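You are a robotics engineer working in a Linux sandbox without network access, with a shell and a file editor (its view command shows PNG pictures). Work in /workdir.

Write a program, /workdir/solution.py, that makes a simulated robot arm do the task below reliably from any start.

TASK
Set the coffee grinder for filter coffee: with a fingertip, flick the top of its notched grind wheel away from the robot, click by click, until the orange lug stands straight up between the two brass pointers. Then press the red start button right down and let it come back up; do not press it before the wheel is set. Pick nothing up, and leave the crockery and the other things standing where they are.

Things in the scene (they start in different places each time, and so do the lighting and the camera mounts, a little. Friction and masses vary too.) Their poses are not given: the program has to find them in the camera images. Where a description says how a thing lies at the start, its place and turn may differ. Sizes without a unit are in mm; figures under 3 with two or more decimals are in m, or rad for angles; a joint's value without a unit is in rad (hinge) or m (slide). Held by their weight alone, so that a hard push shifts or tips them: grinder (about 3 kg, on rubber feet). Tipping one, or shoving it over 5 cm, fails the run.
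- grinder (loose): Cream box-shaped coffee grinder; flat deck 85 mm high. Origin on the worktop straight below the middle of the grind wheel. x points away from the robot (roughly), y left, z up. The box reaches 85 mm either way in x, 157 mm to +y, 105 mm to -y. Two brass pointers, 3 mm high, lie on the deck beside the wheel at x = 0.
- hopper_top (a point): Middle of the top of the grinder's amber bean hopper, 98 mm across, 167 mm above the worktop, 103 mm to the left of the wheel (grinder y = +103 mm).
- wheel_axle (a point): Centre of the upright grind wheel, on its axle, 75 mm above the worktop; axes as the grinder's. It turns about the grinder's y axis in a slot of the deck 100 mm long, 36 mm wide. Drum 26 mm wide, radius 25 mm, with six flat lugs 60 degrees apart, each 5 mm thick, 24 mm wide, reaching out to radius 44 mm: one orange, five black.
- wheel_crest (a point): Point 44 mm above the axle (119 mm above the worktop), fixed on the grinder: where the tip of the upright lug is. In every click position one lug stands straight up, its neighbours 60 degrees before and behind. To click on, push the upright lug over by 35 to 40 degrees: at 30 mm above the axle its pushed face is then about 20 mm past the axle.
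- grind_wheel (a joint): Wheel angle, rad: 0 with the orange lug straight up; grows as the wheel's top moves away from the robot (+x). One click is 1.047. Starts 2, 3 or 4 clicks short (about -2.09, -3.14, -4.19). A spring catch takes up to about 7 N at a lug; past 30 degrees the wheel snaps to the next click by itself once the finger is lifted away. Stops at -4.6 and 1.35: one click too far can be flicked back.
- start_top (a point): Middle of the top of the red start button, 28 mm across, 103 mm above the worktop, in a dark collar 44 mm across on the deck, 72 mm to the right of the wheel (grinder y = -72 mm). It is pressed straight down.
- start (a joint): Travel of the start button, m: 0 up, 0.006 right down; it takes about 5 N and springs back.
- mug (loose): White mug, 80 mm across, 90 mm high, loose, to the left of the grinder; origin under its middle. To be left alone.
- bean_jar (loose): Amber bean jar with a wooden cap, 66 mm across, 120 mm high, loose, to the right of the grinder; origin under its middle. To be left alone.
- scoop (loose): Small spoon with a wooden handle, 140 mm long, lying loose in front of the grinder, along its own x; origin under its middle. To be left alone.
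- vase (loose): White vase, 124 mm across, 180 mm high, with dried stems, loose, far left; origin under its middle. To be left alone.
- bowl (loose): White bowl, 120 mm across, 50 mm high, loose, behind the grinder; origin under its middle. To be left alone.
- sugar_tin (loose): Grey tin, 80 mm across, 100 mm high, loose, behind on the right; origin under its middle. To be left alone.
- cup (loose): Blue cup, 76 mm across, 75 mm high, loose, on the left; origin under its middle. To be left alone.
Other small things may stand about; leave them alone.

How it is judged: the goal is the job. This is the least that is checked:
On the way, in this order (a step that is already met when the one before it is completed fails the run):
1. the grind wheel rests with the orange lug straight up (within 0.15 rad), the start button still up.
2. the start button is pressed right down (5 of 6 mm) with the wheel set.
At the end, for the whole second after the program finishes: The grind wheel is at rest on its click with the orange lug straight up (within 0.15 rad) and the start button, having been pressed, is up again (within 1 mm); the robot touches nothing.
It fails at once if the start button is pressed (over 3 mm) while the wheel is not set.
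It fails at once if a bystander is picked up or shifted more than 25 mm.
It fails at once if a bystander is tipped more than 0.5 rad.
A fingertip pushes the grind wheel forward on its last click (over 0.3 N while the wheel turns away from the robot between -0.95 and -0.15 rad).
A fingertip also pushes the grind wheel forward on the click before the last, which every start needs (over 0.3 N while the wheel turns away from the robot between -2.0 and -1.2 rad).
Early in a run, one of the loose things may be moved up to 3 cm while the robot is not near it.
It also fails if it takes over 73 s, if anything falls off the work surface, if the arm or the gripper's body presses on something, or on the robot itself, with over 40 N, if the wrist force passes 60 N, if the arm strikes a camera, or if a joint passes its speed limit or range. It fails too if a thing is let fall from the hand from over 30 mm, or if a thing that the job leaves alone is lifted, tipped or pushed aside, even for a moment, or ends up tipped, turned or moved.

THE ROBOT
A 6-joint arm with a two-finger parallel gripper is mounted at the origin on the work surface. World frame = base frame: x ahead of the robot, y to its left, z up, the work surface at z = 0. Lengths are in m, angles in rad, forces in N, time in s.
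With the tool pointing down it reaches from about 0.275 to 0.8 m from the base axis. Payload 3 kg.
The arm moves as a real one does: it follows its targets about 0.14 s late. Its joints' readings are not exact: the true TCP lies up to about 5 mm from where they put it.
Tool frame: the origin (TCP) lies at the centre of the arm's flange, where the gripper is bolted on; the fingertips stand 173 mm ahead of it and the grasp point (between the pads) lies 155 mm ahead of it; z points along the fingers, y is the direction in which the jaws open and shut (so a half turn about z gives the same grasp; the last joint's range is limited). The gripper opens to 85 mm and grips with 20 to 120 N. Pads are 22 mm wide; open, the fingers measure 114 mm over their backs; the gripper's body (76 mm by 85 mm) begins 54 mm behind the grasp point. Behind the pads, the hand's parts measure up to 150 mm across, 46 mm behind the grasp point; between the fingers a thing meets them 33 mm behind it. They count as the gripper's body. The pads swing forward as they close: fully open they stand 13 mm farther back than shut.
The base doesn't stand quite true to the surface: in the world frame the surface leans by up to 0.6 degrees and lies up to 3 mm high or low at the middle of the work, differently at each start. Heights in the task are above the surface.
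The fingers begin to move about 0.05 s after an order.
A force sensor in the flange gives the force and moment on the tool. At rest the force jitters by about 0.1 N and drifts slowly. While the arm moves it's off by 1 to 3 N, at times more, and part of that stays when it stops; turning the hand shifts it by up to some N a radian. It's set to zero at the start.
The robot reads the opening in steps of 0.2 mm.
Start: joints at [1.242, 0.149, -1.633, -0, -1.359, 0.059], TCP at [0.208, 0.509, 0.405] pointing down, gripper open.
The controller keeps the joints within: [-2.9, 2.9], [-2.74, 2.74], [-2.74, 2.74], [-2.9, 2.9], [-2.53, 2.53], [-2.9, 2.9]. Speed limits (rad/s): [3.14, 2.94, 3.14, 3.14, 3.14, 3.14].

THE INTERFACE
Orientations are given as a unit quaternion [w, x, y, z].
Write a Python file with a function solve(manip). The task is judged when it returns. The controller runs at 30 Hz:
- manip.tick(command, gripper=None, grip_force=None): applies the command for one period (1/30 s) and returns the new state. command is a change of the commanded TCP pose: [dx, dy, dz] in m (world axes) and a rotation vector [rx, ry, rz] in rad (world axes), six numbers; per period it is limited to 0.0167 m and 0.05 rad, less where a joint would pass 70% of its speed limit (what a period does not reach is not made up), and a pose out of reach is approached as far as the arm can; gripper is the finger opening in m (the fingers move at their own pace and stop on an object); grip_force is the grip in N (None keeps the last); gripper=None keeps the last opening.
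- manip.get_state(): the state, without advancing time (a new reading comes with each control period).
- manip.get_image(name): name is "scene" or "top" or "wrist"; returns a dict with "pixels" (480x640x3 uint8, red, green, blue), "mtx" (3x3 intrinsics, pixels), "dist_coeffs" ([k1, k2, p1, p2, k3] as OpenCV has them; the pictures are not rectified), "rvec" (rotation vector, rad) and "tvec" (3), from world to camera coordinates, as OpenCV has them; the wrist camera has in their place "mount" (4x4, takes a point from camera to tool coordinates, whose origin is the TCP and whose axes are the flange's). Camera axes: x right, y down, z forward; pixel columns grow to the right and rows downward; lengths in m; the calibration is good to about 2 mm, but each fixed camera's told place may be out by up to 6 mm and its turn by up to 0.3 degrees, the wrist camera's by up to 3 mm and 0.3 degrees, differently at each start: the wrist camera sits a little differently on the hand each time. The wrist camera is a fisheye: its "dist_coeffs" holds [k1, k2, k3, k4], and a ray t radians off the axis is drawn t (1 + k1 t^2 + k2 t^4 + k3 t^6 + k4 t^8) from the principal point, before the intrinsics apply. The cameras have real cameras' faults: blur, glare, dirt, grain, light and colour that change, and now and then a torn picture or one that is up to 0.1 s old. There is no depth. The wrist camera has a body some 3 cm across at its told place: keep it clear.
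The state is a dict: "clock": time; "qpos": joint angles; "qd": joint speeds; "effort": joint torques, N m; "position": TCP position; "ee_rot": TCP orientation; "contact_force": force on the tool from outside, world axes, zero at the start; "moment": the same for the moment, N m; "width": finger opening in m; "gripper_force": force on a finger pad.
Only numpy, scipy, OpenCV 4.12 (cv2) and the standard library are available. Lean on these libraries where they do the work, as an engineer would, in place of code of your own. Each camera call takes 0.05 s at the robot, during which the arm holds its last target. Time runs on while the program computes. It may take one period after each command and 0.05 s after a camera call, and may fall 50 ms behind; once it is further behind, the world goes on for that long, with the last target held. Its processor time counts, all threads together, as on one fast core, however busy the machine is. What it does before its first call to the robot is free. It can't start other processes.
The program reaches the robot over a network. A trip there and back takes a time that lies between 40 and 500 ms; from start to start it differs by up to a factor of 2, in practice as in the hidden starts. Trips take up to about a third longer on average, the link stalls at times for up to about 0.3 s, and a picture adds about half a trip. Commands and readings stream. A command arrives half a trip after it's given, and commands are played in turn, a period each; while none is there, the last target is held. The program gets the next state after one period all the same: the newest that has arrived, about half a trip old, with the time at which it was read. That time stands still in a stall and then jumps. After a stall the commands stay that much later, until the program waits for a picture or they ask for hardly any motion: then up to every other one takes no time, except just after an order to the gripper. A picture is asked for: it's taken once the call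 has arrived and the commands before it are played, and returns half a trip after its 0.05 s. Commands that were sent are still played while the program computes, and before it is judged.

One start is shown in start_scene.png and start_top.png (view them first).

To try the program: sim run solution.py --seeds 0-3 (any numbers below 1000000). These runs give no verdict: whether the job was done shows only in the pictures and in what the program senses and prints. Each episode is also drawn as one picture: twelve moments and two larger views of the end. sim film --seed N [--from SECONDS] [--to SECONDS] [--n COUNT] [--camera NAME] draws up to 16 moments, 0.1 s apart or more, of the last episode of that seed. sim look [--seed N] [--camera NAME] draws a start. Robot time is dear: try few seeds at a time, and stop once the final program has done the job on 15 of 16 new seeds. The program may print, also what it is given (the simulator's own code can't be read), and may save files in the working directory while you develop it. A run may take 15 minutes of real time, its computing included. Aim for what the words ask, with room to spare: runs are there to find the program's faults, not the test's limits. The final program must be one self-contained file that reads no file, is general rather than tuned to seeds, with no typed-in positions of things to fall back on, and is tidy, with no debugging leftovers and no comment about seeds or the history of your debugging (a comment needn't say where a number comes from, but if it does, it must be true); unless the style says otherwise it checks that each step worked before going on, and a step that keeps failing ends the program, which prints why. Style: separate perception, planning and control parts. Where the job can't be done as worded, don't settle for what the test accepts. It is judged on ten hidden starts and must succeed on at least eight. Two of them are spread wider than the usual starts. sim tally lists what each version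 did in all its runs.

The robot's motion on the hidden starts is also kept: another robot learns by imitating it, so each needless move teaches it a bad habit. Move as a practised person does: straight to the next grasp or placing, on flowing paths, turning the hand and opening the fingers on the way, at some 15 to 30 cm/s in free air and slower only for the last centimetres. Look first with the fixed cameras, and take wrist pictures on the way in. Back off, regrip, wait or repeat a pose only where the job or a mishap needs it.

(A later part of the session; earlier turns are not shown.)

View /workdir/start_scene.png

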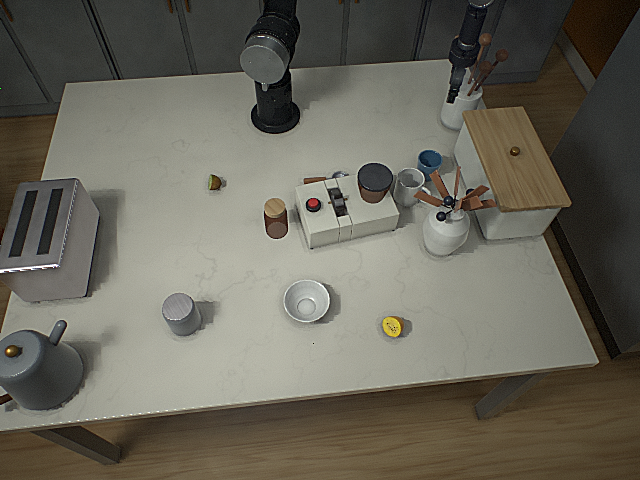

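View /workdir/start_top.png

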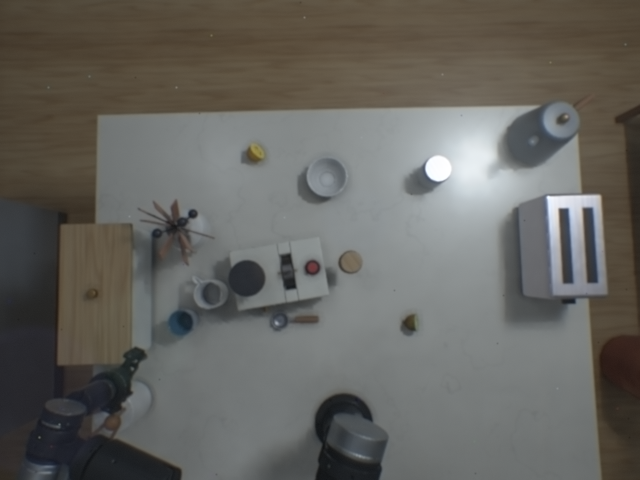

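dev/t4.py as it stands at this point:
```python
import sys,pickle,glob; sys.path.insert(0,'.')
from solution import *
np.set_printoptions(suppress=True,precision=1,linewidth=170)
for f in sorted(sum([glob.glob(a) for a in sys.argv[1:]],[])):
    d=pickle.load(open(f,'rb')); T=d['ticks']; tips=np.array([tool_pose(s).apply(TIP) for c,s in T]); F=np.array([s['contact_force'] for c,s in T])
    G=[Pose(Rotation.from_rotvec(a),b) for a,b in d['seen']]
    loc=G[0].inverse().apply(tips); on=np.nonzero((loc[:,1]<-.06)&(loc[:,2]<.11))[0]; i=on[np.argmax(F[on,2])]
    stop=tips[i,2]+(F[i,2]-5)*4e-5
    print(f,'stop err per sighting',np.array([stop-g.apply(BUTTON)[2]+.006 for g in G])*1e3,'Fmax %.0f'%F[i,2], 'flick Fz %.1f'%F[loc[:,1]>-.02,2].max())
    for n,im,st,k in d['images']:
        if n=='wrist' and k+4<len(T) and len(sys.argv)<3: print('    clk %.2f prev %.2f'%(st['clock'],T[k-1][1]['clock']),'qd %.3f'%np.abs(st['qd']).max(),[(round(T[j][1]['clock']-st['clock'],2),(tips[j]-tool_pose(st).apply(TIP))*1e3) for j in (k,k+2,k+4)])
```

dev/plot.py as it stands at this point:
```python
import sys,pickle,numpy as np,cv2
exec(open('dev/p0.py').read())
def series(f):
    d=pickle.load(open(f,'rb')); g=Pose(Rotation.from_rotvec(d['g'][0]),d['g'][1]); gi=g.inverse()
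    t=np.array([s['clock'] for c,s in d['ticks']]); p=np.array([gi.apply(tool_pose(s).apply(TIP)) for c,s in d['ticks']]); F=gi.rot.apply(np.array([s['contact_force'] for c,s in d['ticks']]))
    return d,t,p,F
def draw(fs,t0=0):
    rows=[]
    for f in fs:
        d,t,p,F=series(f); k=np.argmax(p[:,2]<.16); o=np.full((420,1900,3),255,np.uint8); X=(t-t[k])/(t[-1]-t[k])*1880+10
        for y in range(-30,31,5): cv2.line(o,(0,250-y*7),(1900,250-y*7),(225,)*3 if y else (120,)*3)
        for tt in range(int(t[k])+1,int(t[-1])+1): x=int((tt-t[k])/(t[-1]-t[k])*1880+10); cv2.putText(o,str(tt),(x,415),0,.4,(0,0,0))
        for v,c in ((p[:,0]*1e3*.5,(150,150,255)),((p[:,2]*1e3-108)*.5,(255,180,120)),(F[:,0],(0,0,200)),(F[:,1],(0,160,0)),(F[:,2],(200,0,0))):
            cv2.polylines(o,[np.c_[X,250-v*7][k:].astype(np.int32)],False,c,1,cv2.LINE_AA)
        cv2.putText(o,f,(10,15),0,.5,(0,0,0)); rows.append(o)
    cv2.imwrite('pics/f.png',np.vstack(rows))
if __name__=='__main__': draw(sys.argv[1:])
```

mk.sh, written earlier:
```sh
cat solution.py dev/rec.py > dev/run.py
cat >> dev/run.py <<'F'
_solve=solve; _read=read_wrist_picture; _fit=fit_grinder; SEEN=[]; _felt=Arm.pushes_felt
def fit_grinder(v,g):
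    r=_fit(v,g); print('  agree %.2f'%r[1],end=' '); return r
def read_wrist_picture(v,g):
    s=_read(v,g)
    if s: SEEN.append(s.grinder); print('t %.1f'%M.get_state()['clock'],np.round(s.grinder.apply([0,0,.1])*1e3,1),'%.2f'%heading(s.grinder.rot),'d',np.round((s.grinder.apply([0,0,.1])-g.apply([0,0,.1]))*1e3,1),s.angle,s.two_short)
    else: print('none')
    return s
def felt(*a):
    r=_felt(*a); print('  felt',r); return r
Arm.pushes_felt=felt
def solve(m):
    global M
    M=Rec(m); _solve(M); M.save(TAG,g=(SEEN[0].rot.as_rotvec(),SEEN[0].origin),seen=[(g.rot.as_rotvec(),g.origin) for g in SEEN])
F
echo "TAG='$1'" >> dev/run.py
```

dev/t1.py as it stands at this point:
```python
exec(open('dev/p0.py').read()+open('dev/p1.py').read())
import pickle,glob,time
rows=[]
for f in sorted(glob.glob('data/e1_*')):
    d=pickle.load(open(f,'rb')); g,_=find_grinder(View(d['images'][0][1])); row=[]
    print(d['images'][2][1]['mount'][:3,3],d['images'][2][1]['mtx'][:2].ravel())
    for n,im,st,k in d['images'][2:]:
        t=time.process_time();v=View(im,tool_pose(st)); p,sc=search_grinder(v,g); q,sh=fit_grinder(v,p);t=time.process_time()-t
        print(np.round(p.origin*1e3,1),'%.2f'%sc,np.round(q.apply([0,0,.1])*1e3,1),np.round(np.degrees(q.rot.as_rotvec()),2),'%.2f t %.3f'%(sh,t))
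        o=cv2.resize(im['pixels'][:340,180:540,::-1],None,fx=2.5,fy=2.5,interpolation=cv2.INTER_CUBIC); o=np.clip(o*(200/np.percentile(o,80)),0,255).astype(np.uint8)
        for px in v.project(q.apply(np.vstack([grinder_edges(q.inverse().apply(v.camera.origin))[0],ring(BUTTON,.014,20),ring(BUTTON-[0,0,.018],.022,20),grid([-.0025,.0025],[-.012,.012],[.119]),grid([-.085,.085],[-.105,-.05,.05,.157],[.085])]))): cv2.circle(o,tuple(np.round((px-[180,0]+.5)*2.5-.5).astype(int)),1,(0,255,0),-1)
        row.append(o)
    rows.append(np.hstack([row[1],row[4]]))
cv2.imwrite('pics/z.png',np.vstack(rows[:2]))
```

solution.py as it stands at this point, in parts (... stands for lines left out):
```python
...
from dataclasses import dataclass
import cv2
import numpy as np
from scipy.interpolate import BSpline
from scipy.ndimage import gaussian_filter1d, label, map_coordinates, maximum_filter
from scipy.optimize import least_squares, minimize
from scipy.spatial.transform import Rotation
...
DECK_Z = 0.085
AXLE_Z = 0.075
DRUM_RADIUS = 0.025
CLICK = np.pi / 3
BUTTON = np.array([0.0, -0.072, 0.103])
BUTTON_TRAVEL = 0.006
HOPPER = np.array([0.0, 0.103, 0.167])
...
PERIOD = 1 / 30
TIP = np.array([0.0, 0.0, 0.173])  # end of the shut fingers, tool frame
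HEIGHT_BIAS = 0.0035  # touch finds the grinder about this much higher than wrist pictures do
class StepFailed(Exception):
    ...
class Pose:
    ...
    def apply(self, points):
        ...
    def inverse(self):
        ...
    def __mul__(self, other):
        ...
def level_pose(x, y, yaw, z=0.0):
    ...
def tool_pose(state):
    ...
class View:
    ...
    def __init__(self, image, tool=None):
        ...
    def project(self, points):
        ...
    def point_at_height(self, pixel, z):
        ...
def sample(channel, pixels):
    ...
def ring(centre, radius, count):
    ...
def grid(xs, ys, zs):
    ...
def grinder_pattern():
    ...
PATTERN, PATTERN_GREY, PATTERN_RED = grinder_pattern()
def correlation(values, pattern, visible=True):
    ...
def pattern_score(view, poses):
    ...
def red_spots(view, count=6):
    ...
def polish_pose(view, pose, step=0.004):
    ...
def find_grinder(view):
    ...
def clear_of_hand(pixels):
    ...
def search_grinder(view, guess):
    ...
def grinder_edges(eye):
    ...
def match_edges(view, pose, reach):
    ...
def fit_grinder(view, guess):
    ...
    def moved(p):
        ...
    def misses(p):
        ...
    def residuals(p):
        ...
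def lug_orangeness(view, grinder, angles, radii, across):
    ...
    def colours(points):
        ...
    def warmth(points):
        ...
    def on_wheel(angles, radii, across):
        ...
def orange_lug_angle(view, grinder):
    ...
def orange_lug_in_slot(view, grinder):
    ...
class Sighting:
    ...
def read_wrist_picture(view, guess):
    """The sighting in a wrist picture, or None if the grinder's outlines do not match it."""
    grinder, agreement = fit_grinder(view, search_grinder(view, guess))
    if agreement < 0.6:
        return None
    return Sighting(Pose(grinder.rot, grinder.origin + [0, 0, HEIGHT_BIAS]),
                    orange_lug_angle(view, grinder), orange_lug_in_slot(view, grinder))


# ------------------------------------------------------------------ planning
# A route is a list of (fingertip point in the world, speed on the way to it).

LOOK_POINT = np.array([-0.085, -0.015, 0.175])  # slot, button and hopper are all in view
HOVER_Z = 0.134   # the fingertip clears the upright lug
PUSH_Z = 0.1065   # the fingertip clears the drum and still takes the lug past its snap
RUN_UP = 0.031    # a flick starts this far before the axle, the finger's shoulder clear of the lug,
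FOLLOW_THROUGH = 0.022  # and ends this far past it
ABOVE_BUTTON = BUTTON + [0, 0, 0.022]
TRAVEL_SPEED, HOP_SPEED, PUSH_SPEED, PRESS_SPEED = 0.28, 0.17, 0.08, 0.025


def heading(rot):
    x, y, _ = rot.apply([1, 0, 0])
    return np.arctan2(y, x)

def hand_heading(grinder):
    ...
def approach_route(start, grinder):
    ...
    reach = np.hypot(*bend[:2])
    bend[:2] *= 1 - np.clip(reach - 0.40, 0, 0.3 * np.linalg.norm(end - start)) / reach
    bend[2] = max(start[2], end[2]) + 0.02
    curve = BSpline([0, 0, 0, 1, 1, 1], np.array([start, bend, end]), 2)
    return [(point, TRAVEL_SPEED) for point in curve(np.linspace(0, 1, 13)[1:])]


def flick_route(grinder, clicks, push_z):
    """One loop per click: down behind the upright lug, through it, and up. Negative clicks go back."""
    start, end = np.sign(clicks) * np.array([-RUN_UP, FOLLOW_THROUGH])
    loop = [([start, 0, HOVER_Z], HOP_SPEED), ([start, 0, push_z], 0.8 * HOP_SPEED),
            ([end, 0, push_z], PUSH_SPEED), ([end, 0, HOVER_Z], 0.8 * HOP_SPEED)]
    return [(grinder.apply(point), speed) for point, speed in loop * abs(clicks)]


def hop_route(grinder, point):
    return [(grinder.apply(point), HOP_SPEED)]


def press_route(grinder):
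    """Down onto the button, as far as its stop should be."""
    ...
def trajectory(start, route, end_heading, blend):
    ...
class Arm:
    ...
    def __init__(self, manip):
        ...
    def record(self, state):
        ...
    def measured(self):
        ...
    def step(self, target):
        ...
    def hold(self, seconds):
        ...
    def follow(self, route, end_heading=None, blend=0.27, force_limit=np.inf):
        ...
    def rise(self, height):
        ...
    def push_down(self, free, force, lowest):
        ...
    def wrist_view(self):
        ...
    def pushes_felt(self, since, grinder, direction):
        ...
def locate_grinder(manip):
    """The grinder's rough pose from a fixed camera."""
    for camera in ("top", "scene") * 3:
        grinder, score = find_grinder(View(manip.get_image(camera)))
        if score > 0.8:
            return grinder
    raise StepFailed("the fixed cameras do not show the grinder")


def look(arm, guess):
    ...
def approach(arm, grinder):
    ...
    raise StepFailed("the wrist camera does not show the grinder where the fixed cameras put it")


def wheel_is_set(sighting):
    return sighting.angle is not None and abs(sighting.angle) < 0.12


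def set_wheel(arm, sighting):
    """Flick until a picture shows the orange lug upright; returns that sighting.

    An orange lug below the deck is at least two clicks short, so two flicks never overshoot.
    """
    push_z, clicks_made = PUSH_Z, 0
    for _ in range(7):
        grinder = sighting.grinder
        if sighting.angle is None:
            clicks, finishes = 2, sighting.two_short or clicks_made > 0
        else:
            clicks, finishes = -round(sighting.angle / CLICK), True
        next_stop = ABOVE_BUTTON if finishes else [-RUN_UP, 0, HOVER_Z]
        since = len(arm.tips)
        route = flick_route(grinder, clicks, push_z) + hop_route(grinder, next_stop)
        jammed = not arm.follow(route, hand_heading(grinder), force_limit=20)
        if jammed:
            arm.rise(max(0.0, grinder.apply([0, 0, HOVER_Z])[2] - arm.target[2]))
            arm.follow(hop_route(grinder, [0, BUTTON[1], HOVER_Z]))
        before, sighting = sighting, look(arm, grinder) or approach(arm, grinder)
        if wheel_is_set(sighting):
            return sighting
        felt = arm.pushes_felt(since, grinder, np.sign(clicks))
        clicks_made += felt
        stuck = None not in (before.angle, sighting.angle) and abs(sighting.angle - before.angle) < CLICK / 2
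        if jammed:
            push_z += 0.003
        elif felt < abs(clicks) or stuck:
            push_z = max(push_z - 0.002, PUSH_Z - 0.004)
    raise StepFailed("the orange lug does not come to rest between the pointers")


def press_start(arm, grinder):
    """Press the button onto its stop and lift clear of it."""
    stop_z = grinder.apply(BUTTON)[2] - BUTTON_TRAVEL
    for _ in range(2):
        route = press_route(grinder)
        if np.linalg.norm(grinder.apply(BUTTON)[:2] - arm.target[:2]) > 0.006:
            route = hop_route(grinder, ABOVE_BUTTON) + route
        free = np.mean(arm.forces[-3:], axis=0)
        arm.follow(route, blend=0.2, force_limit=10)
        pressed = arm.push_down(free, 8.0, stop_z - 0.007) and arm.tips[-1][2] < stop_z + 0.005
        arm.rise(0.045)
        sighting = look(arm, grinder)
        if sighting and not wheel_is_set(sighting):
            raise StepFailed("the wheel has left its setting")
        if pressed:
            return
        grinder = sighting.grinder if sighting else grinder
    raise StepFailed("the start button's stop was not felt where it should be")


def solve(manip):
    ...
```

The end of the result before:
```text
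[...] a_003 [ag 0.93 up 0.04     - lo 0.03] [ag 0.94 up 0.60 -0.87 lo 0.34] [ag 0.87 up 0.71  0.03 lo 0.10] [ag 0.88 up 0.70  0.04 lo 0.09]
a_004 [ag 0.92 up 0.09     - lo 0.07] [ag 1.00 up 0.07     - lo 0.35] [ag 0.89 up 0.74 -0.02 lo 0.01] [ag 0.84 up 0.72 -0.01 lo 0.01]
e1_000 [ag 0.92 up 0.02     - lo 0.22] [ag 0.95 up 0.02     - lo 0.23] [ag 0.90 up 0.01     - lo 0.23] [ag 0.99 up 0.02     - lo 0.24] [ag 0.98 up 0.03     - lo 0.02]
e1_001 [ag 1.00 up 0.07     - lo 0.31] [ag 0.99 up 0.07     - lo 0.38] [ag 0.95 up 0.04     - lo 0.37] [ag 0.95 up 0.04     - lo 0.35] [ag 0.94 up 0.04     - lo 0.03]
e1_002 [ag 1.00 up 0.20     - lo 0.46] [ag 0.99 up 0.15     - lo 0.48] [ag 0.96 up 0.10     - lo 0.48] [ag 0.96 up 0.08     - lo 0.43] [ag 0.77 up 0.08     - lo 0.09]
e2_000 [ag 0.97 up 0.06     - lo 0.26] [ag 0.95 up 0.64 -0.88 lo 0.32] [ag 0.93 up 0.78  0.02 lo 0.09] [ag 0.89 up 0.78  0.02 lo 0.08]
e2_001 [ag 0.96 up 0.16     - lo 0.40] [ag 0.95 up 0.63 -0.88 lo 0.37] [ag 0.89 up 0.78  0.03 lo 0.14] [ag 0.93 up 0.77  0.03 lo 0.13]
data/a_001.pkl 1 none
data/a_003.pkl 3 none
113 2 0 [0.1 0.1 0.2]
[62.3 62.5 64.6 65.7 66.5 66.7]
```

```bash
cd /workdir; python - <<'E'
s=open('solution.py').read()
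def rep(a,b):
    global s
    assert s.count(a)==1,a
    s=s.replace(a,b)
rep("score > 0.8:","score > 0.76:")
rep("    grinder, agreement = fit_grinder(view, search_grinder(view, guess))\n","    fits = [fit_grinder(view, start) for start in (guess, search_grinder(view, guess))]\n    grinder, agreement = max(fits, key=lambda fit: fit[1])\n")
open('solution.py','w').write(s)
E
python dev/t5.py 'data/e2_*' 'data/a_*'
sh dev/mk.sh b1; cat >> dev/run.py <<'E'
_loc=locate_grinder; _fr=flick_route; N=[0]
def locate_grinder(m): return _loc(m)*level_pose(.025,.025,0.05)
def flick_route(g,c,z):
    N[0]+=1; print('  flick',c,z); return _fr(g,c+(N[0]==1),z)
_pr=press_route
def press_route(g): return _pr(g*level_pose(.003,.005,0))
E
sim run dev/run.py --seeds 3
sh dev/mk.sh b2; cat >> dev/run.py <<'E'
_fr=flick_route
def flick_route(g,c,z): print('  flick',c,z); return _fr(g,c,z+.005)
E
sim run dev/run.py --seeds 8
sh dev/mk.sh b3; cat >> dev/run.py <<'E'
_fr=flick_route
def flick_route(g,c,z): print('  flick',c,z); return _fr(g,c,z-.004)
E
sim run dev/run.py --seeds 9
sh dev/mk.sh b4; sim run dev/run.py --seeds 21-22; python dev/t4.py 'data/b*' x;  python dev/plot.py data/b*
```

View /workdir/pics/f.png

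```text
data/a_001.pkl 1 none
data/a_003.pkl 3 none
113 2 0 [0.1 0.1 0.2]
[62.3 62.5 64.6 65.7 66.5 66.7]
seed 3: ran (16.13 s, 0.15 s of it while the program computed)
  peaks (forces smoothed over 0.04 s; joint_speed as a share of its limit): {'wrist_N': 15.99, 'joint_speed': 0.31}
  printed:
      agree 0.00   agree 0.99 t 3.6 [580.1 -18.2 103.7] 0.29 d [-14.7 -31.3   3.7] None True
      flick 2 0.1065
      agree 0.96   agree 0.96 t 9.0 [580.2 -17.6 103.3] 0.28 d [ 0.1  0.6 -0.5] 0.8509163088063876 False
      felt 3
      flick -1 0.1065
      agree 0.87   agree 0.87 t 11.9 [580.6 -18.6 103.6] 0.28 d [ 0.4 -0.9  0.3] -0.015877723161259485 False
      agree 1.00   agree 1.00 t 14.7 [579.6 -17.5 104.6] 0.28 d [-1.   1.1  1.1] -0.017920645099966295 False
    Done: the orange lug is upright and the start button was pressed to its stop.
    saved data/b1_000.pkl
seed 3 drawn, picture: /workdir/pics/film_12_3.png
1 run
seed 8: ran (31.87 s, 0.35 s of it while the program computed)
  peaks (forces smoothed over 0.04 s; joint_speed as a share of its limit): {'wrist_N': 38.78, 'joint_speed': 0.29}
  printed:
      agree 0.92   agree 0.92 t 3.2 [559.9 222.9 104.9] 0.07 d [ 1.4 -4.2  4.9] None False
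      flick 2 0.1065
      agree 0.82   agree 0.82 t 7.0 [556.7 225.5 103.8] 0.06 d [-3.2  2.6 -1.1] None False
      felt 2
      flick 2 0.1065
      agree 0.85   agree 0.85 t 10.7 [558.7 221.7 105.1] 0.08 d [ 2.  -3.8  1.2] None False
      felt 1
      flick 2 0.1045
      agree 0.73   agree 0.69 t 13.9 [561.8 224.5 105.6] 0.08 d [3.1 2.8 0.5] None False
      felt 1
      flick 2 0.1075
      agree 0.75   agree 0.75 t 18.1 [562.  225.2 105.9] 0.07 d [0.3 0.7 0.3] None False
      felt 2
      flick 2 0.1075
      agree 0.80   agree 0.80 t 22.3 [562.3 223.2 106.1] 0.08 d [ 0.2 -2.   0.2] None False
      felt 2
      flick 2 0.1075
      agree 0.79   agree 0.79 t 26.4 [562.2 224.7 105.7] 0.08 d [-0.1  1.4 -0.4] None False
      felt 2
      flick 2 0.1075
      agree 0.75   agree 0.74 t 30.4 [562.3 224.9 105.7] 0.07 d [0.1 0.2 0. ] None False
      felt 2
    Stopped: the orange lug does not come to rest between the pointers.
    saved data/b2_000.pkl
seed 8 drawn, picture: /workdir/pics/film_13_8.png
1 run
seed 9: ran (12.37 s, 0.06 s of it while the program computed)
  peaks (forces smoothed over 0.04 s; joint_speed as a share of its limit): {'wrist_N': 18.02, 'joint_speed': 0.34}
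  printed:
      agree 0.90   agree 0.90 t 3.8 [527.6  -8.7 104.6] 0.49 d [-6.4 -5.7  4.6] None True
      flick 2 0.1065
      agree 0.91   agree 0.91 t 8.1 [527.4  -8.3 105.7] 0.50 d [-0.2  0.4  1.1] 0.02217872728611646 False
      agree 0.91   agree 0.91 t 10.9 [526.7  -7.9 106.6] 0.50 d [-0.7  0.3  0.9] 0.018173787853268036 False
    Done: the orange lug is upright and the start button was pressed to its stop.
    saved data/b3_000.pkl
seed 9 drawn, picture: /workdir/pics/film_14_9.png
1 run
seed 21: ran (15.4 s, 0.2 s of it while the program computed)
  peaks (forces smoothed over 0.04 s; joint_speed as a share of its limit): {'wrist_N': 28.19, 'joint_speed': 0.23}
  printed:
      agree 0.28   agree 0.88 t 3.9 [480.  -91.5 109.3] -0.77 d [ -4.4 -10.5   9.3] None False
      agree 0.89   agree 0.89 t 8.1 [477.5 -88.5 107.4] -0.79 d [-2.5  3.  -1.9] -0.891272833873533 True
      felt 2
      agree 0.98   agree 0.98 t 10.8 [478.  -91.2 107.8] -0.79 d [ 0.5 -2.7  0.4] 0.0035070071303700844 False
      agree 0.98   agree 0.98 t 13.9 [479.2 -90.5 111.6] -0.79 d [1.2 0.6 3.9] 0.000716629778326657 False
    Done: the orange lug is upright and the start button was pressed to its stop.
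    saved data/b4_001.pkl
seed 22: ran (12.79 s, 0.17 s of it while the program computed)
  peaks (forces smoothed over 0.04 s; joint_speed as a share of its limit): {'wrist_N': 13.75, 'joint_speed': 0.33}
  printed:
      agree 0.93   agree 0.95 t 4.4 [ 557.3 -183.2  103.3] 0.26 d [ 2.6 -1.7  3.3] None True
      agree 0.98   agree 0.98 t 8.8 [ 557.1 -185.1  103.2] 0.26 d [-0.1 -1.9 -0.1] -0.006107192520319706 False
      agree 0.97   agree 0.97 t 11.3 [ 556.8 -182.8  104.4] 0.26 d [-0.4  2.3  1.2] -0.0038014289934849136 False
    Done: the orange lug is upright and the start button was pressed to its stop.
    saved data/b4_000.pkl
seed 21 drawn, picture: /workdir/pics/film_16_21.png
seed 22 drawn, picture: /workdir/pics/film_16_22.png
2 run
data/b1_000.pkl stop err per sighting [-0.9 -0.4 -0.7 -1.8] Fmax 15 flick Fz 1.6
Traceback (most recent call last):
  File "/workdir/dev/t4.py", line 7, in <module>
    loc=G[0].inverse().apply(tips); on=np.nonzero((loc[:,1]<-.06)&(loc[:,2]<.11))[0]; i=on[np.argmax(F[on,2])]
                                                                                           ~~~~~~~~~^^^^^^^^^
ValueError: attempt to get argmax of an empty sequence
```

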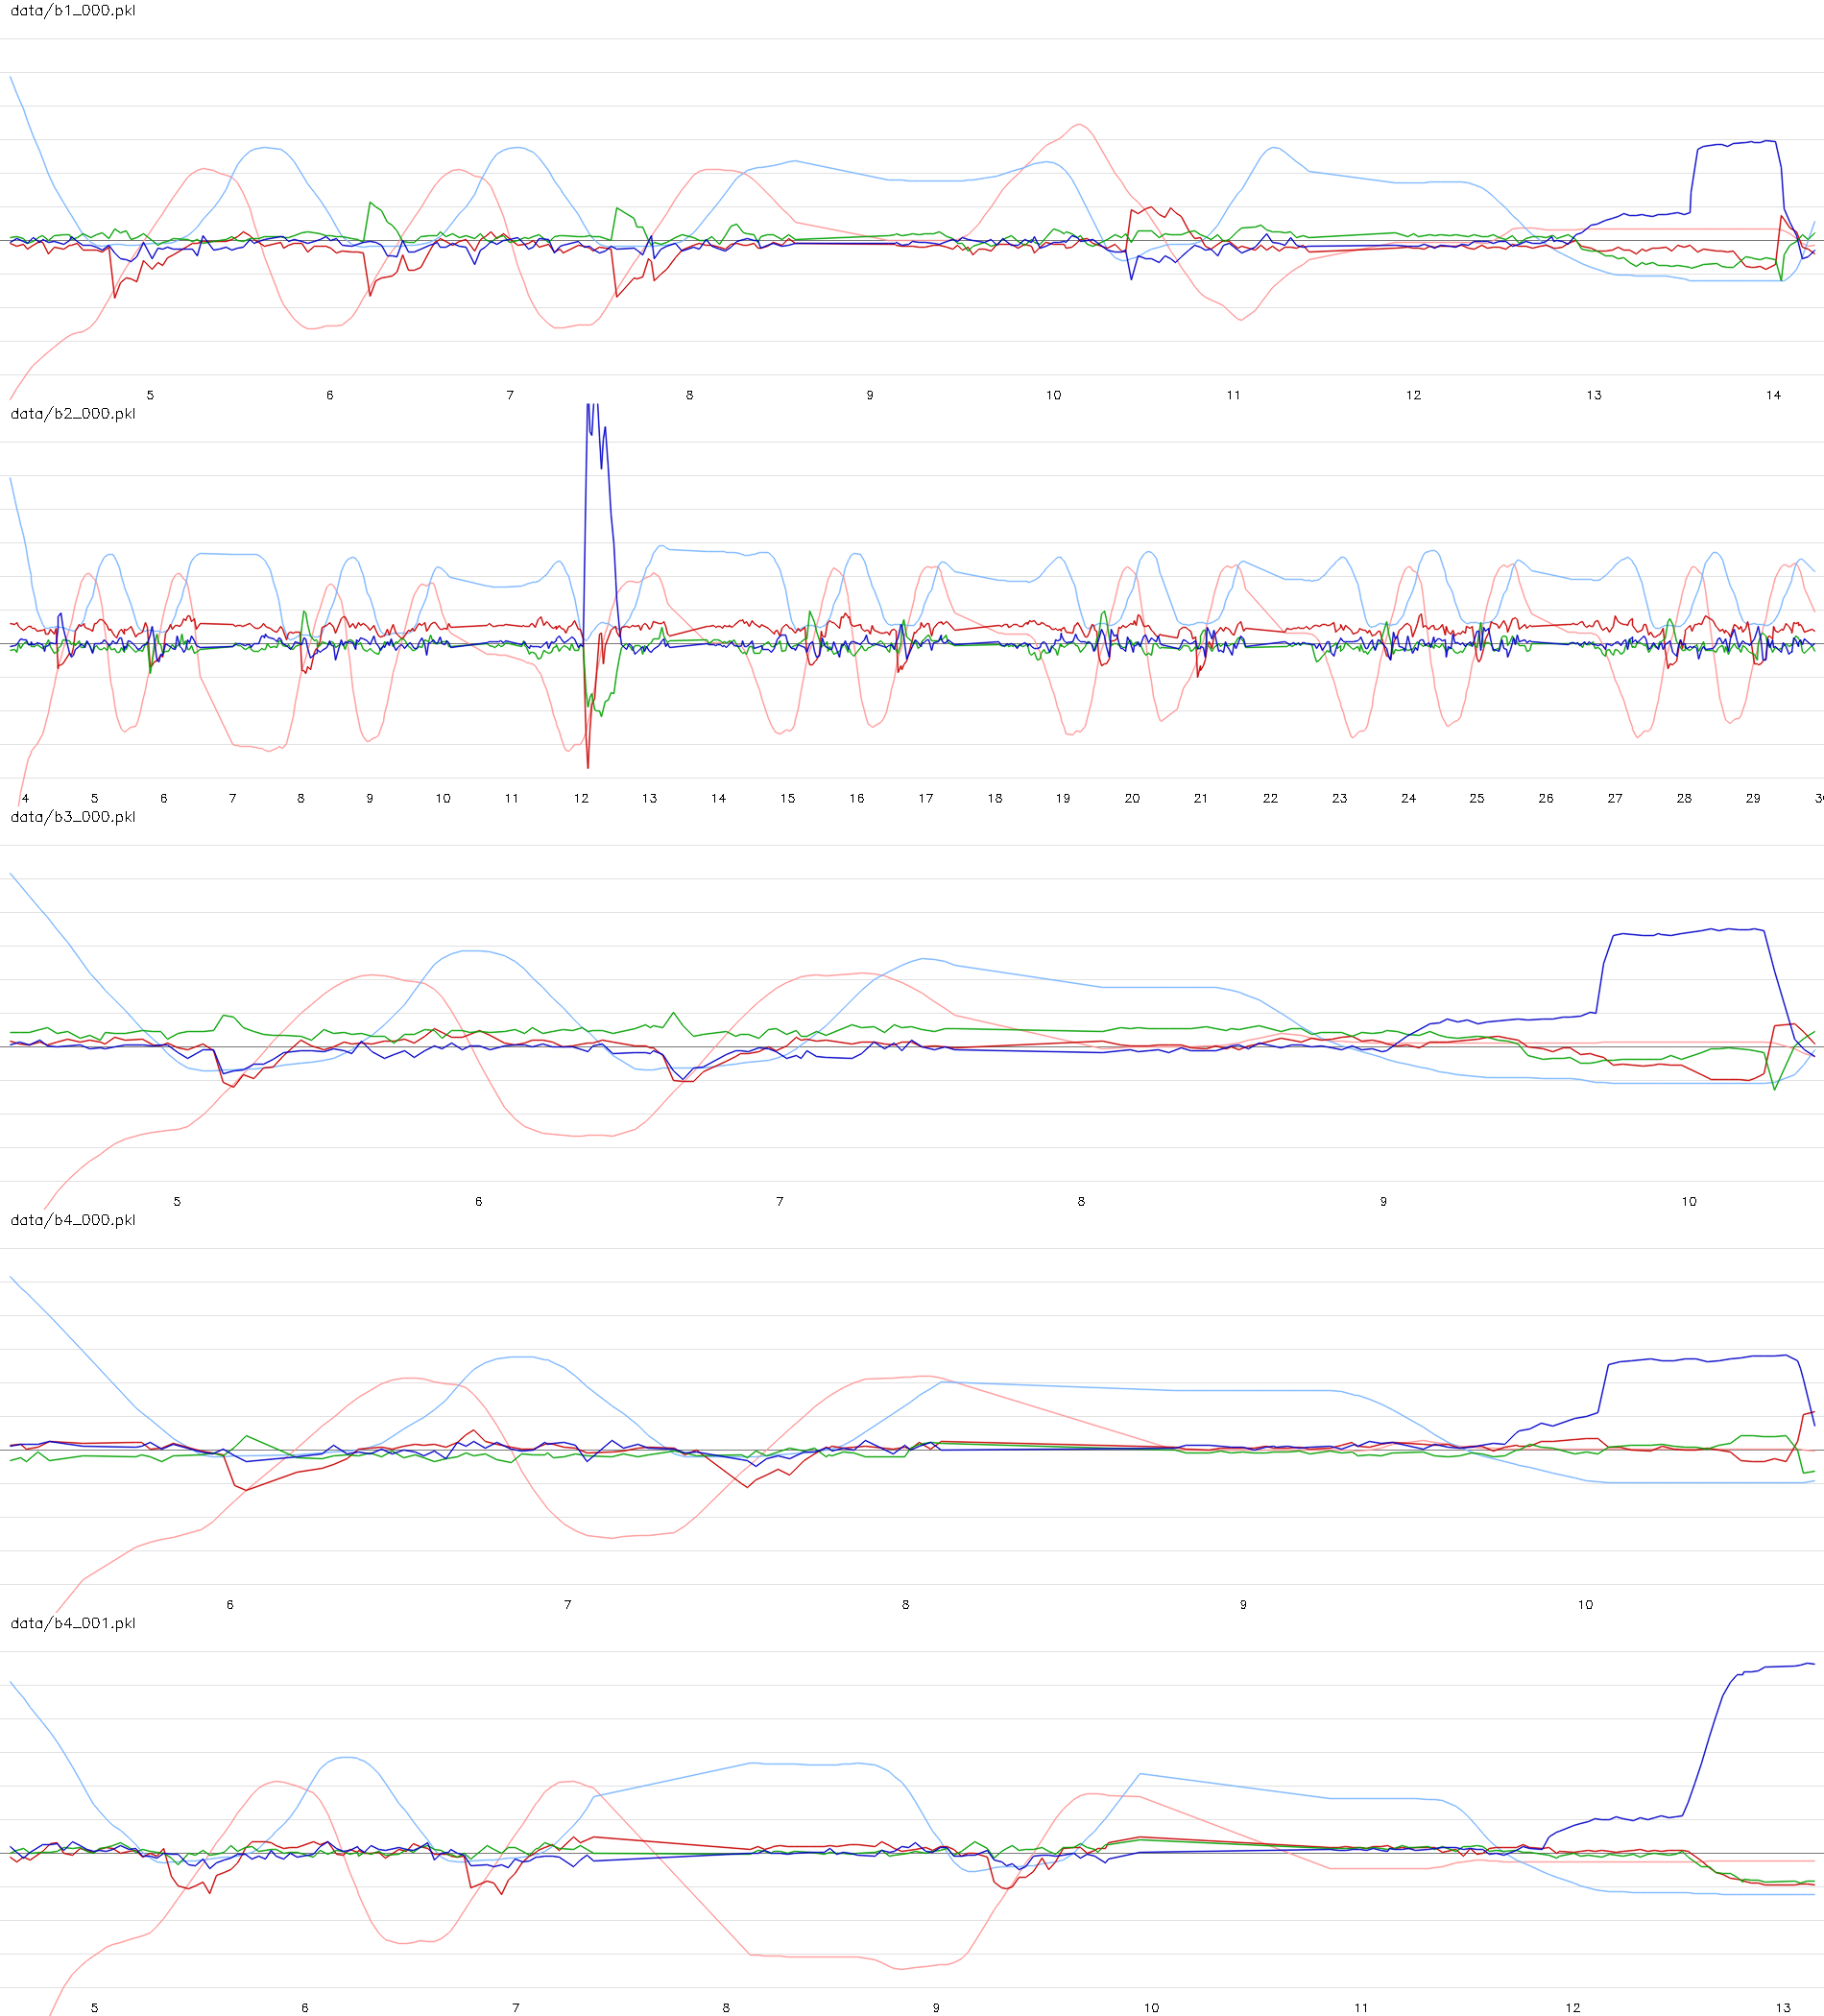

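```bash
cd /workdir; python dev/t4.py 'data/b[134]*' x; cat > dev/t6.py <<'E'
import sys,pickle,glob; sys.path.insert(0,'.')
from solution import *
np.set_printoptions(suppress=True,precision=1,linewidth=170)
d=pickle.load(open('data/b2_000.pkl','rb')); ims=[i[1]['pixels'][80:330,200:440,::-1] for i in d['images'][1:]]
cv2.imwrite('pics/z.png',cv2.resize(np.vstack([np.hstack(ims[:4]),np.hstack(ims[4:8])]),None,fx=2,fy=2))
rows=[]
for f in sorted(glob.glob('data/e2_*')+glob.glob('data/a_*')+glob.glob('data/b[134]_*')):
    d=pickle.load(open(f,'rb')); T=d['ticks']; tips=np.array([tool_pose(s).apply(TIP) for c,s in T]); F=np.array([s['contact_force'] for c,s in T])
    g,_=find_grinder(View(d['images'][0][1])); G=[]
    W=[i for i in d['images'] if i[0]=='wrist']
    for n,im,st,k in W: g=read_wrist_picture(View(im,tool_pose(st)),g).grinder; G.append(g)
    loc=G[0].inverse().apply(tips); on=np.nonzero((loc[:,1]<-.06)&(loc[:,2]<.11))[0]; i=on[np.argmax(F[on,2])]
    stop=tips[i,2]+(F[i,2]-5)*4e-5; e=np.array([stop-g.apply(BUTTON)[2]+.006 for g in G])*1e3
    print(f,e)
    o=W[0][1]['pixels'][260:,90:550,::-1].astype(float); o=np.clip(255*(o/np.percentile(o,90))**.6,0,255).astype(np.uint8).copy(); cv2.putText(o,'%.1f'%e[0],(5,20),0,.7,(0,0,255),2); rows.append(o)
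while len(rows)%4: rows.append(rows[0]*0)
cv2.imwrite('pics/h.png',np.vstack([np.hstack(rows[i:i+4]) for i in range(0,len(rows),4)]))
E
python dev/t6.py
```

View /workdir/pics/z.png

View /workdir/pics/h.png

```text
data/b1_000.pkl stop err per sighting [-0.9 -0.4 -0.7 -1.8] Fmax 15 flick Fz 1.6
data/b3_000.pkl stop err per sighting [ 0.5 -0.6 -1.5] Fmax 18 flick Fz 1.5
data/b4_000.pkl stop err per sighting [1.4 1.6 0.4] Fmax 14 flick Fz 1.3
data/b4_001.pkl stop err per sighting [-0.5  1.   0.5 -3.3] Fmax 28 flick Fz 1.6
data/a_000.pkl [-0.8  1.1 -1.9]
data/a_001.pkl [-0.4 -2.3 -3.4]
data/a_002.pkl [0.7 1.6 1.1 0.7]
data/a_003.pkl [2.9 3.2 1.2 1.4]
data/a_004.pkl [-1.  -1.  -0.9 -2.1]
data/b1_000.pkl [-0.9 -0.4 -0.7 -1.8]
data/b3_000.pkl [ 0.5 -0.6 -1.5]
data/b4_000.pkl [1.4 1.6 0.4]
data/b4_001.pkl [-0.5  1.   0.5 -3.3]
data/e2_000.pkl [-0.9 -0.7 -1.  -1.7]
data/e2_001.pkl [ 0.   0.6 -0.5 -1.1]
```

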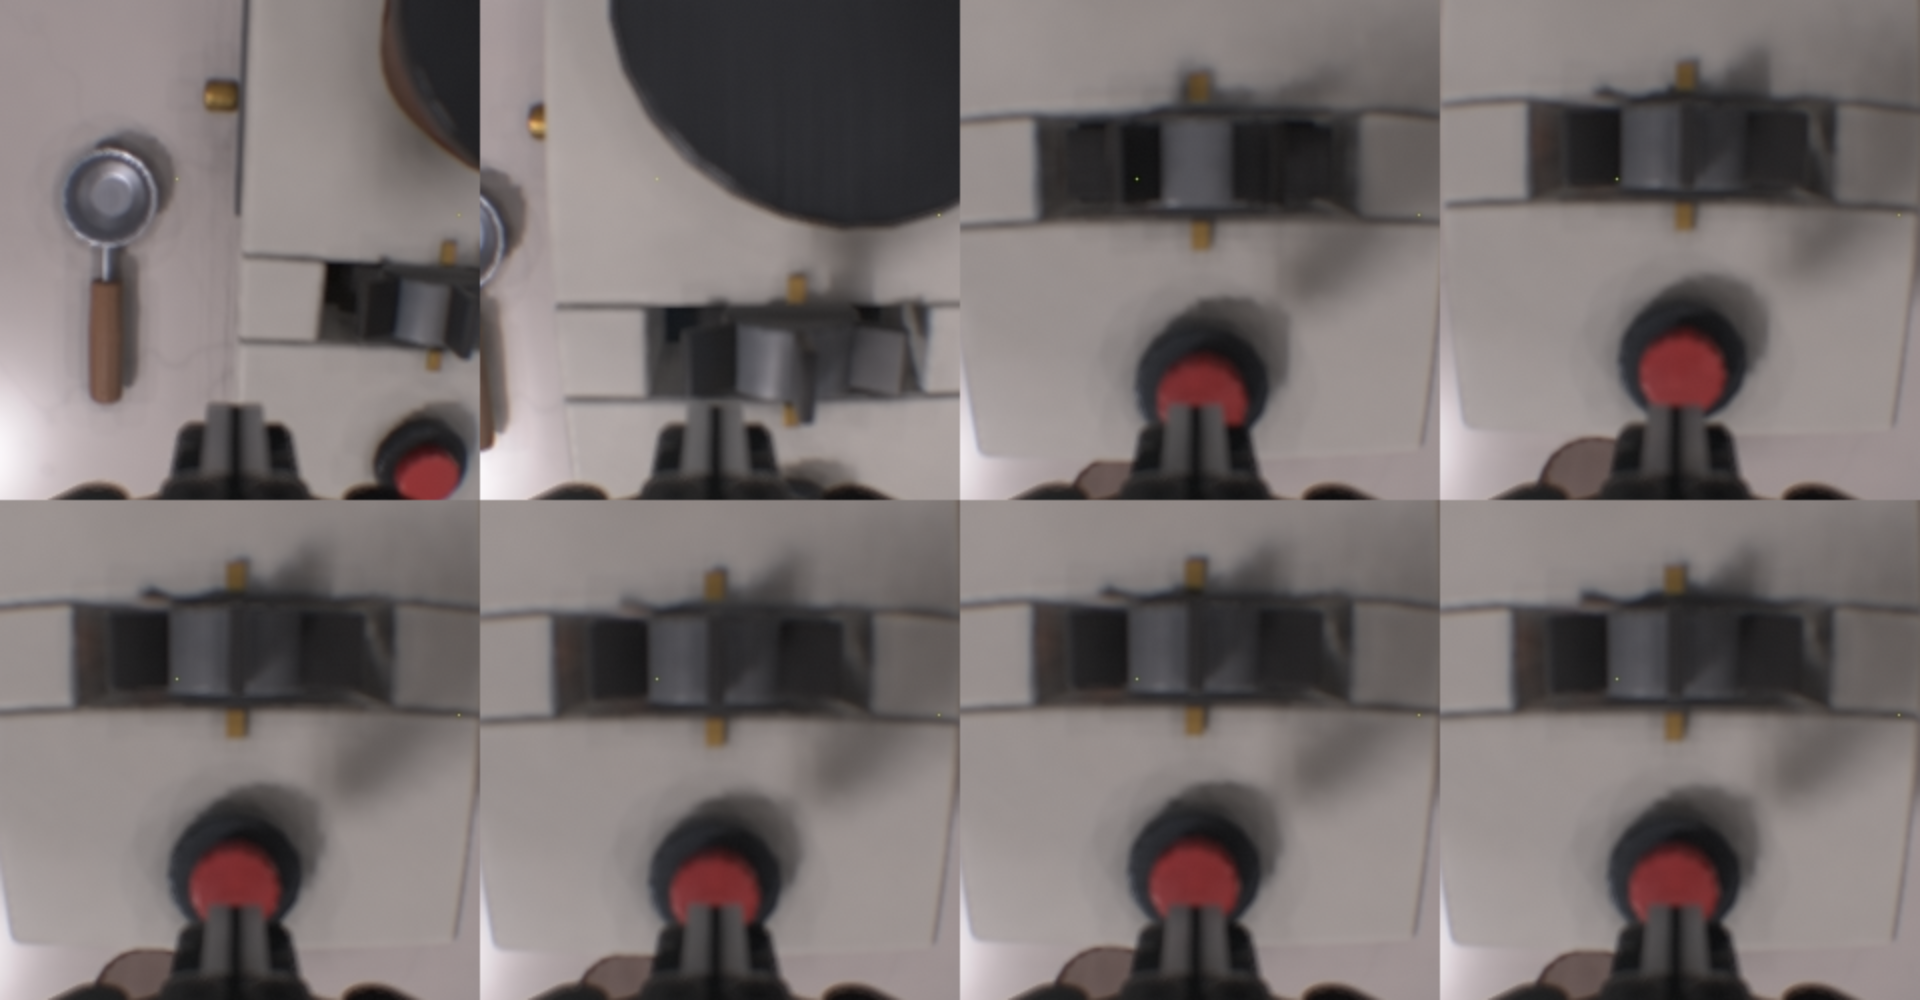

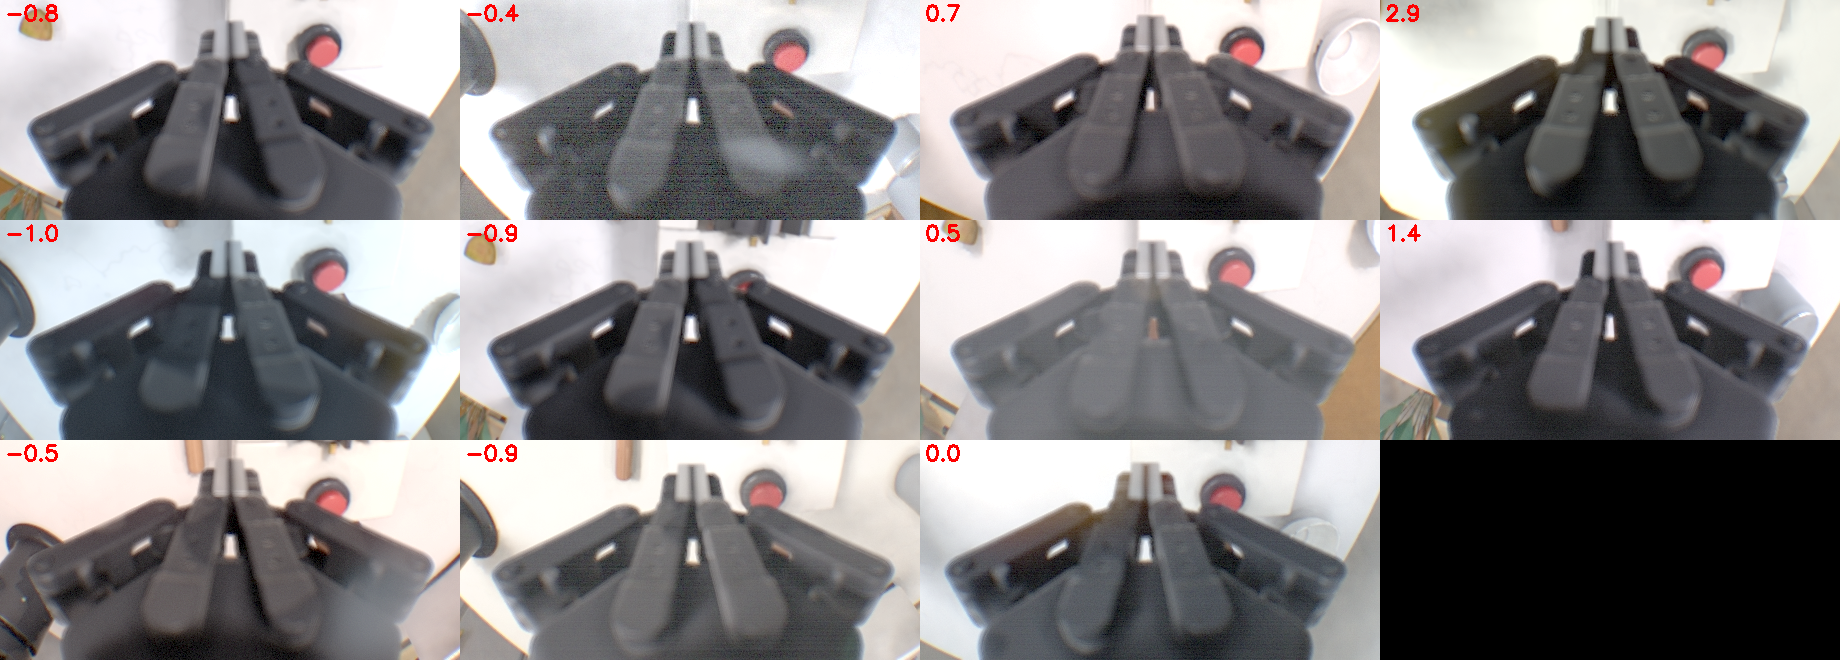

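```bash
cd /workdir; python - <<'E'
s=open('solution.py').read()
def rep(a,b):
    global s
    assert s.count(a)==1,a
    s=s.replace(a,b)
rep('''    fits = [fit_grinder(view, start) for start in (guess, search_grinder(view, guess))]
    grinder, agreement = max(fits, key=lambda fit: fit[1])
    if agreement < 0.6:
        return None
''','''    fit = fit_grinder(view, guess)
    if fit[1] < 0.85:
        fit = max(fit, fit_grinder(view, search_grinder(view, guess)), key=lambda result: result[1])
    grinder, agreement = fit
    as_expected = np.linalg.norm(grinder.origin - guess.origin) < 0.008
    if agreement < (0.45 if as_expected else 0.6):
        return None
''')
a=s.index("LOOK_POINT = "); b=s.index("ABOVE_BUTTON = ")
s=s[:a]+'''LOOK_POINT = np.array([-0.085, -0.015, 0.175])  # slot, button and hopper are all in view
HOVER_Z = 0.134         # the fingertip clears the upright lug
PUSH_Z = 0.1055         # the fingertip clears the drum and still takes the lug past its snap
RUN_UP = 0.031          # start of a flick before the axle: the finger's shoulder clears the upright lug
LONG_RUN_UP = 0.047     # the same for a wheel that may hang between two clicks
FOLLOW_THROUGH = 0.022  # end of a flick past the axle
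'''+s[b:]
rep("def flick_route(grinder, clicks, push_z):","def flick_route(grinder, clicks, push_z, run_up):")
rep("np.array([-RUN_UP, FOLLOW","np.array([-run_up, FOLLOW")
rep('''def hop_route(''','''def next_clicks(sighting):
    """How many clicks to make before looking again; negative is back.

    An orange lug below the deck is at least two clicks short, so two never overshoot.
    """
    if sighting.angle is None:
        return 2
    return -int(np.sign(sighting.angle)) if abs(sighting.angle) > 0.3 else 0


def hop_route(''')
a=s.index("def set_wheel"); b=s.index("def press_start")
s=s[:a]+'''def flick(arm, grinder, route):
    """Run a flicking route; if the finger jams, lift it clear and return False."""
    if arm.follow(route, hand_heading(grinder), force_limit=20):
        return True
    arm.rise(max(0.0, grinder.apply([0, 0, HOVER_Z])[2] - arm.target[2]))
    arm.follow(hop_route(grinder, [0, BUTTON[1], HOVER_Z]))
    return False


def set_wheel(arm, sighting):
    """Flick until a picture shows the orange lug upright; returns that sighting."""
    push_z, run_up, pushes = PUSH_Z, RUN_UP, 0
    for _ in range(7):
        before, grinder = sighting, sighting.grinder
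        clicks = next_clicks(before)
        last_round = before.angle is not None or before.two_short or pushes > 0
        look_from = ABOVE_BUTTON if last_round else [-RUN_UP, 0, HOVER_Z]
        since = len(arm.tips)
        ran_freely = flick(arm, grinder, flick_route(grinder, clicks, push_z, run_up) + hop_route(grinder, look_from))

        sighting = look(arm, grinder) or approach(arm, grinder)
        # The grinder's height does not change, so successive estimates of it are averaged.
        sighting.grinder.origin[2] = (sighting.grinder.origin[2] + grinder.origin[2]) / 2
        if wheel_is_set(sighting):
            return sighting

        felt = arm.pushes_felt(since, grinder, np.sign(clicks))
        pushes += felt
        if sighting.angle is None:
            turned = felt >= abs(clicks) and pushes < 3  # three clicks bring the lug up from any start
        else:
            turned = before.angle is None or abs(sighting.angle - before.angle) >= 0.7 * CLICK * abs(clicks)
        if not ran_freely:
            push_z, run_up = push_z + 0.002, LONG_RUN_UP
        elif not turned:
            push_z, run_up = max(push_z - 0.003, PUSH_Z - 0.004), LONG_RUN_UP
    raise StepFailed("the orange lug does not come to rest between the pointers")


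'''+s[b:]
open('solution.py','w').write(s)
E
python dev/t5.py 'data/e2_*' 'data/a_*' 'data/b*' | tail -8
sh dev/mk.sh c1; cat >> dev/run.py <<'E'
_fr=flick_route
def flick_route(g,c,z,r): print('  flick',c,z,r); return _fr(g,c,z+.006,r)
E
sim run dev/run.py --seeds 8
sh dev/mk.sh c2; sim run dev/run.py --seeds 25,30,47 || true
```

```text
data/a_003.pkl 3 none
data/b2_000.pkl 0 [-0. -0. -0.] None None True False
data/b2_000.pkl 2 [-1.5 -0.3 -5.4] None None False False
204 1 2 [0.1 0.1 0.4]
[62.3 62.5 64.6 65.7 66.5 66.7]
seed 8: ran (29.87 s, 0.3 s of it while the program computed)
  peaks (forces smoothed over 0.04 s; joint_speed as a share of its limit): {'wrist_N': 40.6, 'joint_speed': 0.29}
  printed:
      agree 0.92 t 3.1 [559.9 222.9 104.9] 0.07 d [ 1.4 -4.2  4.9] None False
      flick 2 0.1055 0.031
      agree 0.83   agree 0.80 t 7.1 [555.4 226.2 103.7] 0.06 d [-4.5  3.3 -1.2] None False
      felt 2
      flick 2 0.1055 0.031
      agree 0.76   agree 0.75 t 10.7 [558.8 222.7 106.6] 0.06 d [ 3.4 -3.5  2.3] None False
      felt 2
      flick 2 0.1025 0.047
      agree 0.77   agree 0.77 t 15.8 [558.6 220.8 105.3] 0.09 d [-0.2 -1.9 -0.1] -0.9910137159336049 True
      felt 2
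      flick 1 0.1045 0.047
      agree 0.77   agree 0.77 t 18.8 [558.4 221.4 104.8] 0.08 d [-0.2  0.6 -0.6] -0.9883180045922854 True
      felt 0
      flick 1 0.10149999999999999 0.047
      agree 0.79   agree 0.79 t 22.2 [559.1 221.  104.9] 0.08 d [ 0.8 -0.3 -0.1] -0.855621208619452 True
      felt 1
      flick 1 0.1035 0.047
      agree 0.75   agree 0.75 t 25.3 [559.2 219.5 103.7] 0.09 d [ 0.1 -1.5 -1.3] -0.6102084326133564 True
      felt 1
      flick 1 0.10149999999999999 0.047
      agree 0.82   agree 0.82 t 28.4 [559.5 221.7 105.2] 0.08 d [0.3 2.2 0.9] 0.8713075594719829 False
      felt 1
    Stopped: the orange lug does not come to rest between the pointers.
    saved data/c1_000.pkl
seed 8 drawn, picture: /workdir/pics/film_17_8.png
1 run
seed 25: ran (12.28 s, 0.05 s of it while the program computed)
  peaks (forces smoothed over 0.04 s; joint_speed as a share of its limit): {'wrist_N': 14.9, 'joint_speed': 0.24}
  printed:
      agree 0.91 t 4.2 [ 598.  -238.9  105.7] -0.15 d [-0.6 -6.6  5.7] None True
      agree 0.85 t 8.6 [ 596.7 -240.9  104.5] -0.15 d [-1.3 -2.  -1.2] -0.0043529495587124305 False
      agree 0.83   agree 0.83 t 10.9 [ 597.3 -239.5  106. ] -0.15 d [0.5 1.4 0.9] -0.002650215833371714 False
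    Done: the orange lug is upright and the start button was pressed to its stop.
    saved data/c2_001.pkl
seed 30: ran (20.78 s, 0.21 s of it while the program computed)
  peaks (forces smoothed over 0.04 s; joint_speed as a share of its limit): {'wrist_N': 44.72, 'joint_speed': 0.4}
  printed:
      agree 0.86 t 3.6 [441.1  79.8  98.8] 0.59 d [ 4.2 -4.5 -1.2] None False
      agree 0.48   agree 0.88 t 6.7 [477.3 107.9  97.7] 0.65 d [36.2 28.1 -1.1] None False
      felt 1
      agree 0.75   agree 0.75 t 11.6 [477.2 108.8 103.5] 0.65 d [-0.   0.8  5.2] None False
      felt 2
      agree 0.78   agree 0.76 t 16.6 [477.  108.4 102.2] 0.65 d [-0.3 -0.4  1.3] 0.010740105426401986 False
      agree 0.83   agree 0.85 t 19.3 [475.8 108.7 105.4] 0.65 d [-1.1  0.3  3.8] 0.012835915252813907 False
    Done: the orange lug is upright and the start button was pressed to its stop.
    saved data/c2_002.pkl
seed 47: ran (11.22 s, 0.05 s of it while the program computed)
  peaks (forces smoothed over 0.04 s; joint_speed as a share of its limit): {'wrist_N': 20.9, 'joint_speed': 0.29}
  printed:
      agree 0.94 t 3.4 [646.  168.2 101.4] 0.21 d [ -2.9 -10.1   1.4] None True
      agree 0.84   agree 0.86 t 7.5 [646.  167.4  98.8] 0.20 d [-0.  -0.8 -2.5] -0.02882147953871221 False
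      agree 0.93 t 9.8 [645.2 167.7 100.1] 0.20 d [-0.8  0.4  0. ] -0.02366709887475103 False
    Done: the orange lug is upright and the start button was pressed to its stop.
    saved data/c2_000.pkl
seed 25 drawn, picture: /workdir/pics/film_20_25.png
seed 30 drawn, picture: /workdir/pics/film_20_30.png
seed 47 drawn, picture: /workdir/pics/film_20_47.png
3 run
```

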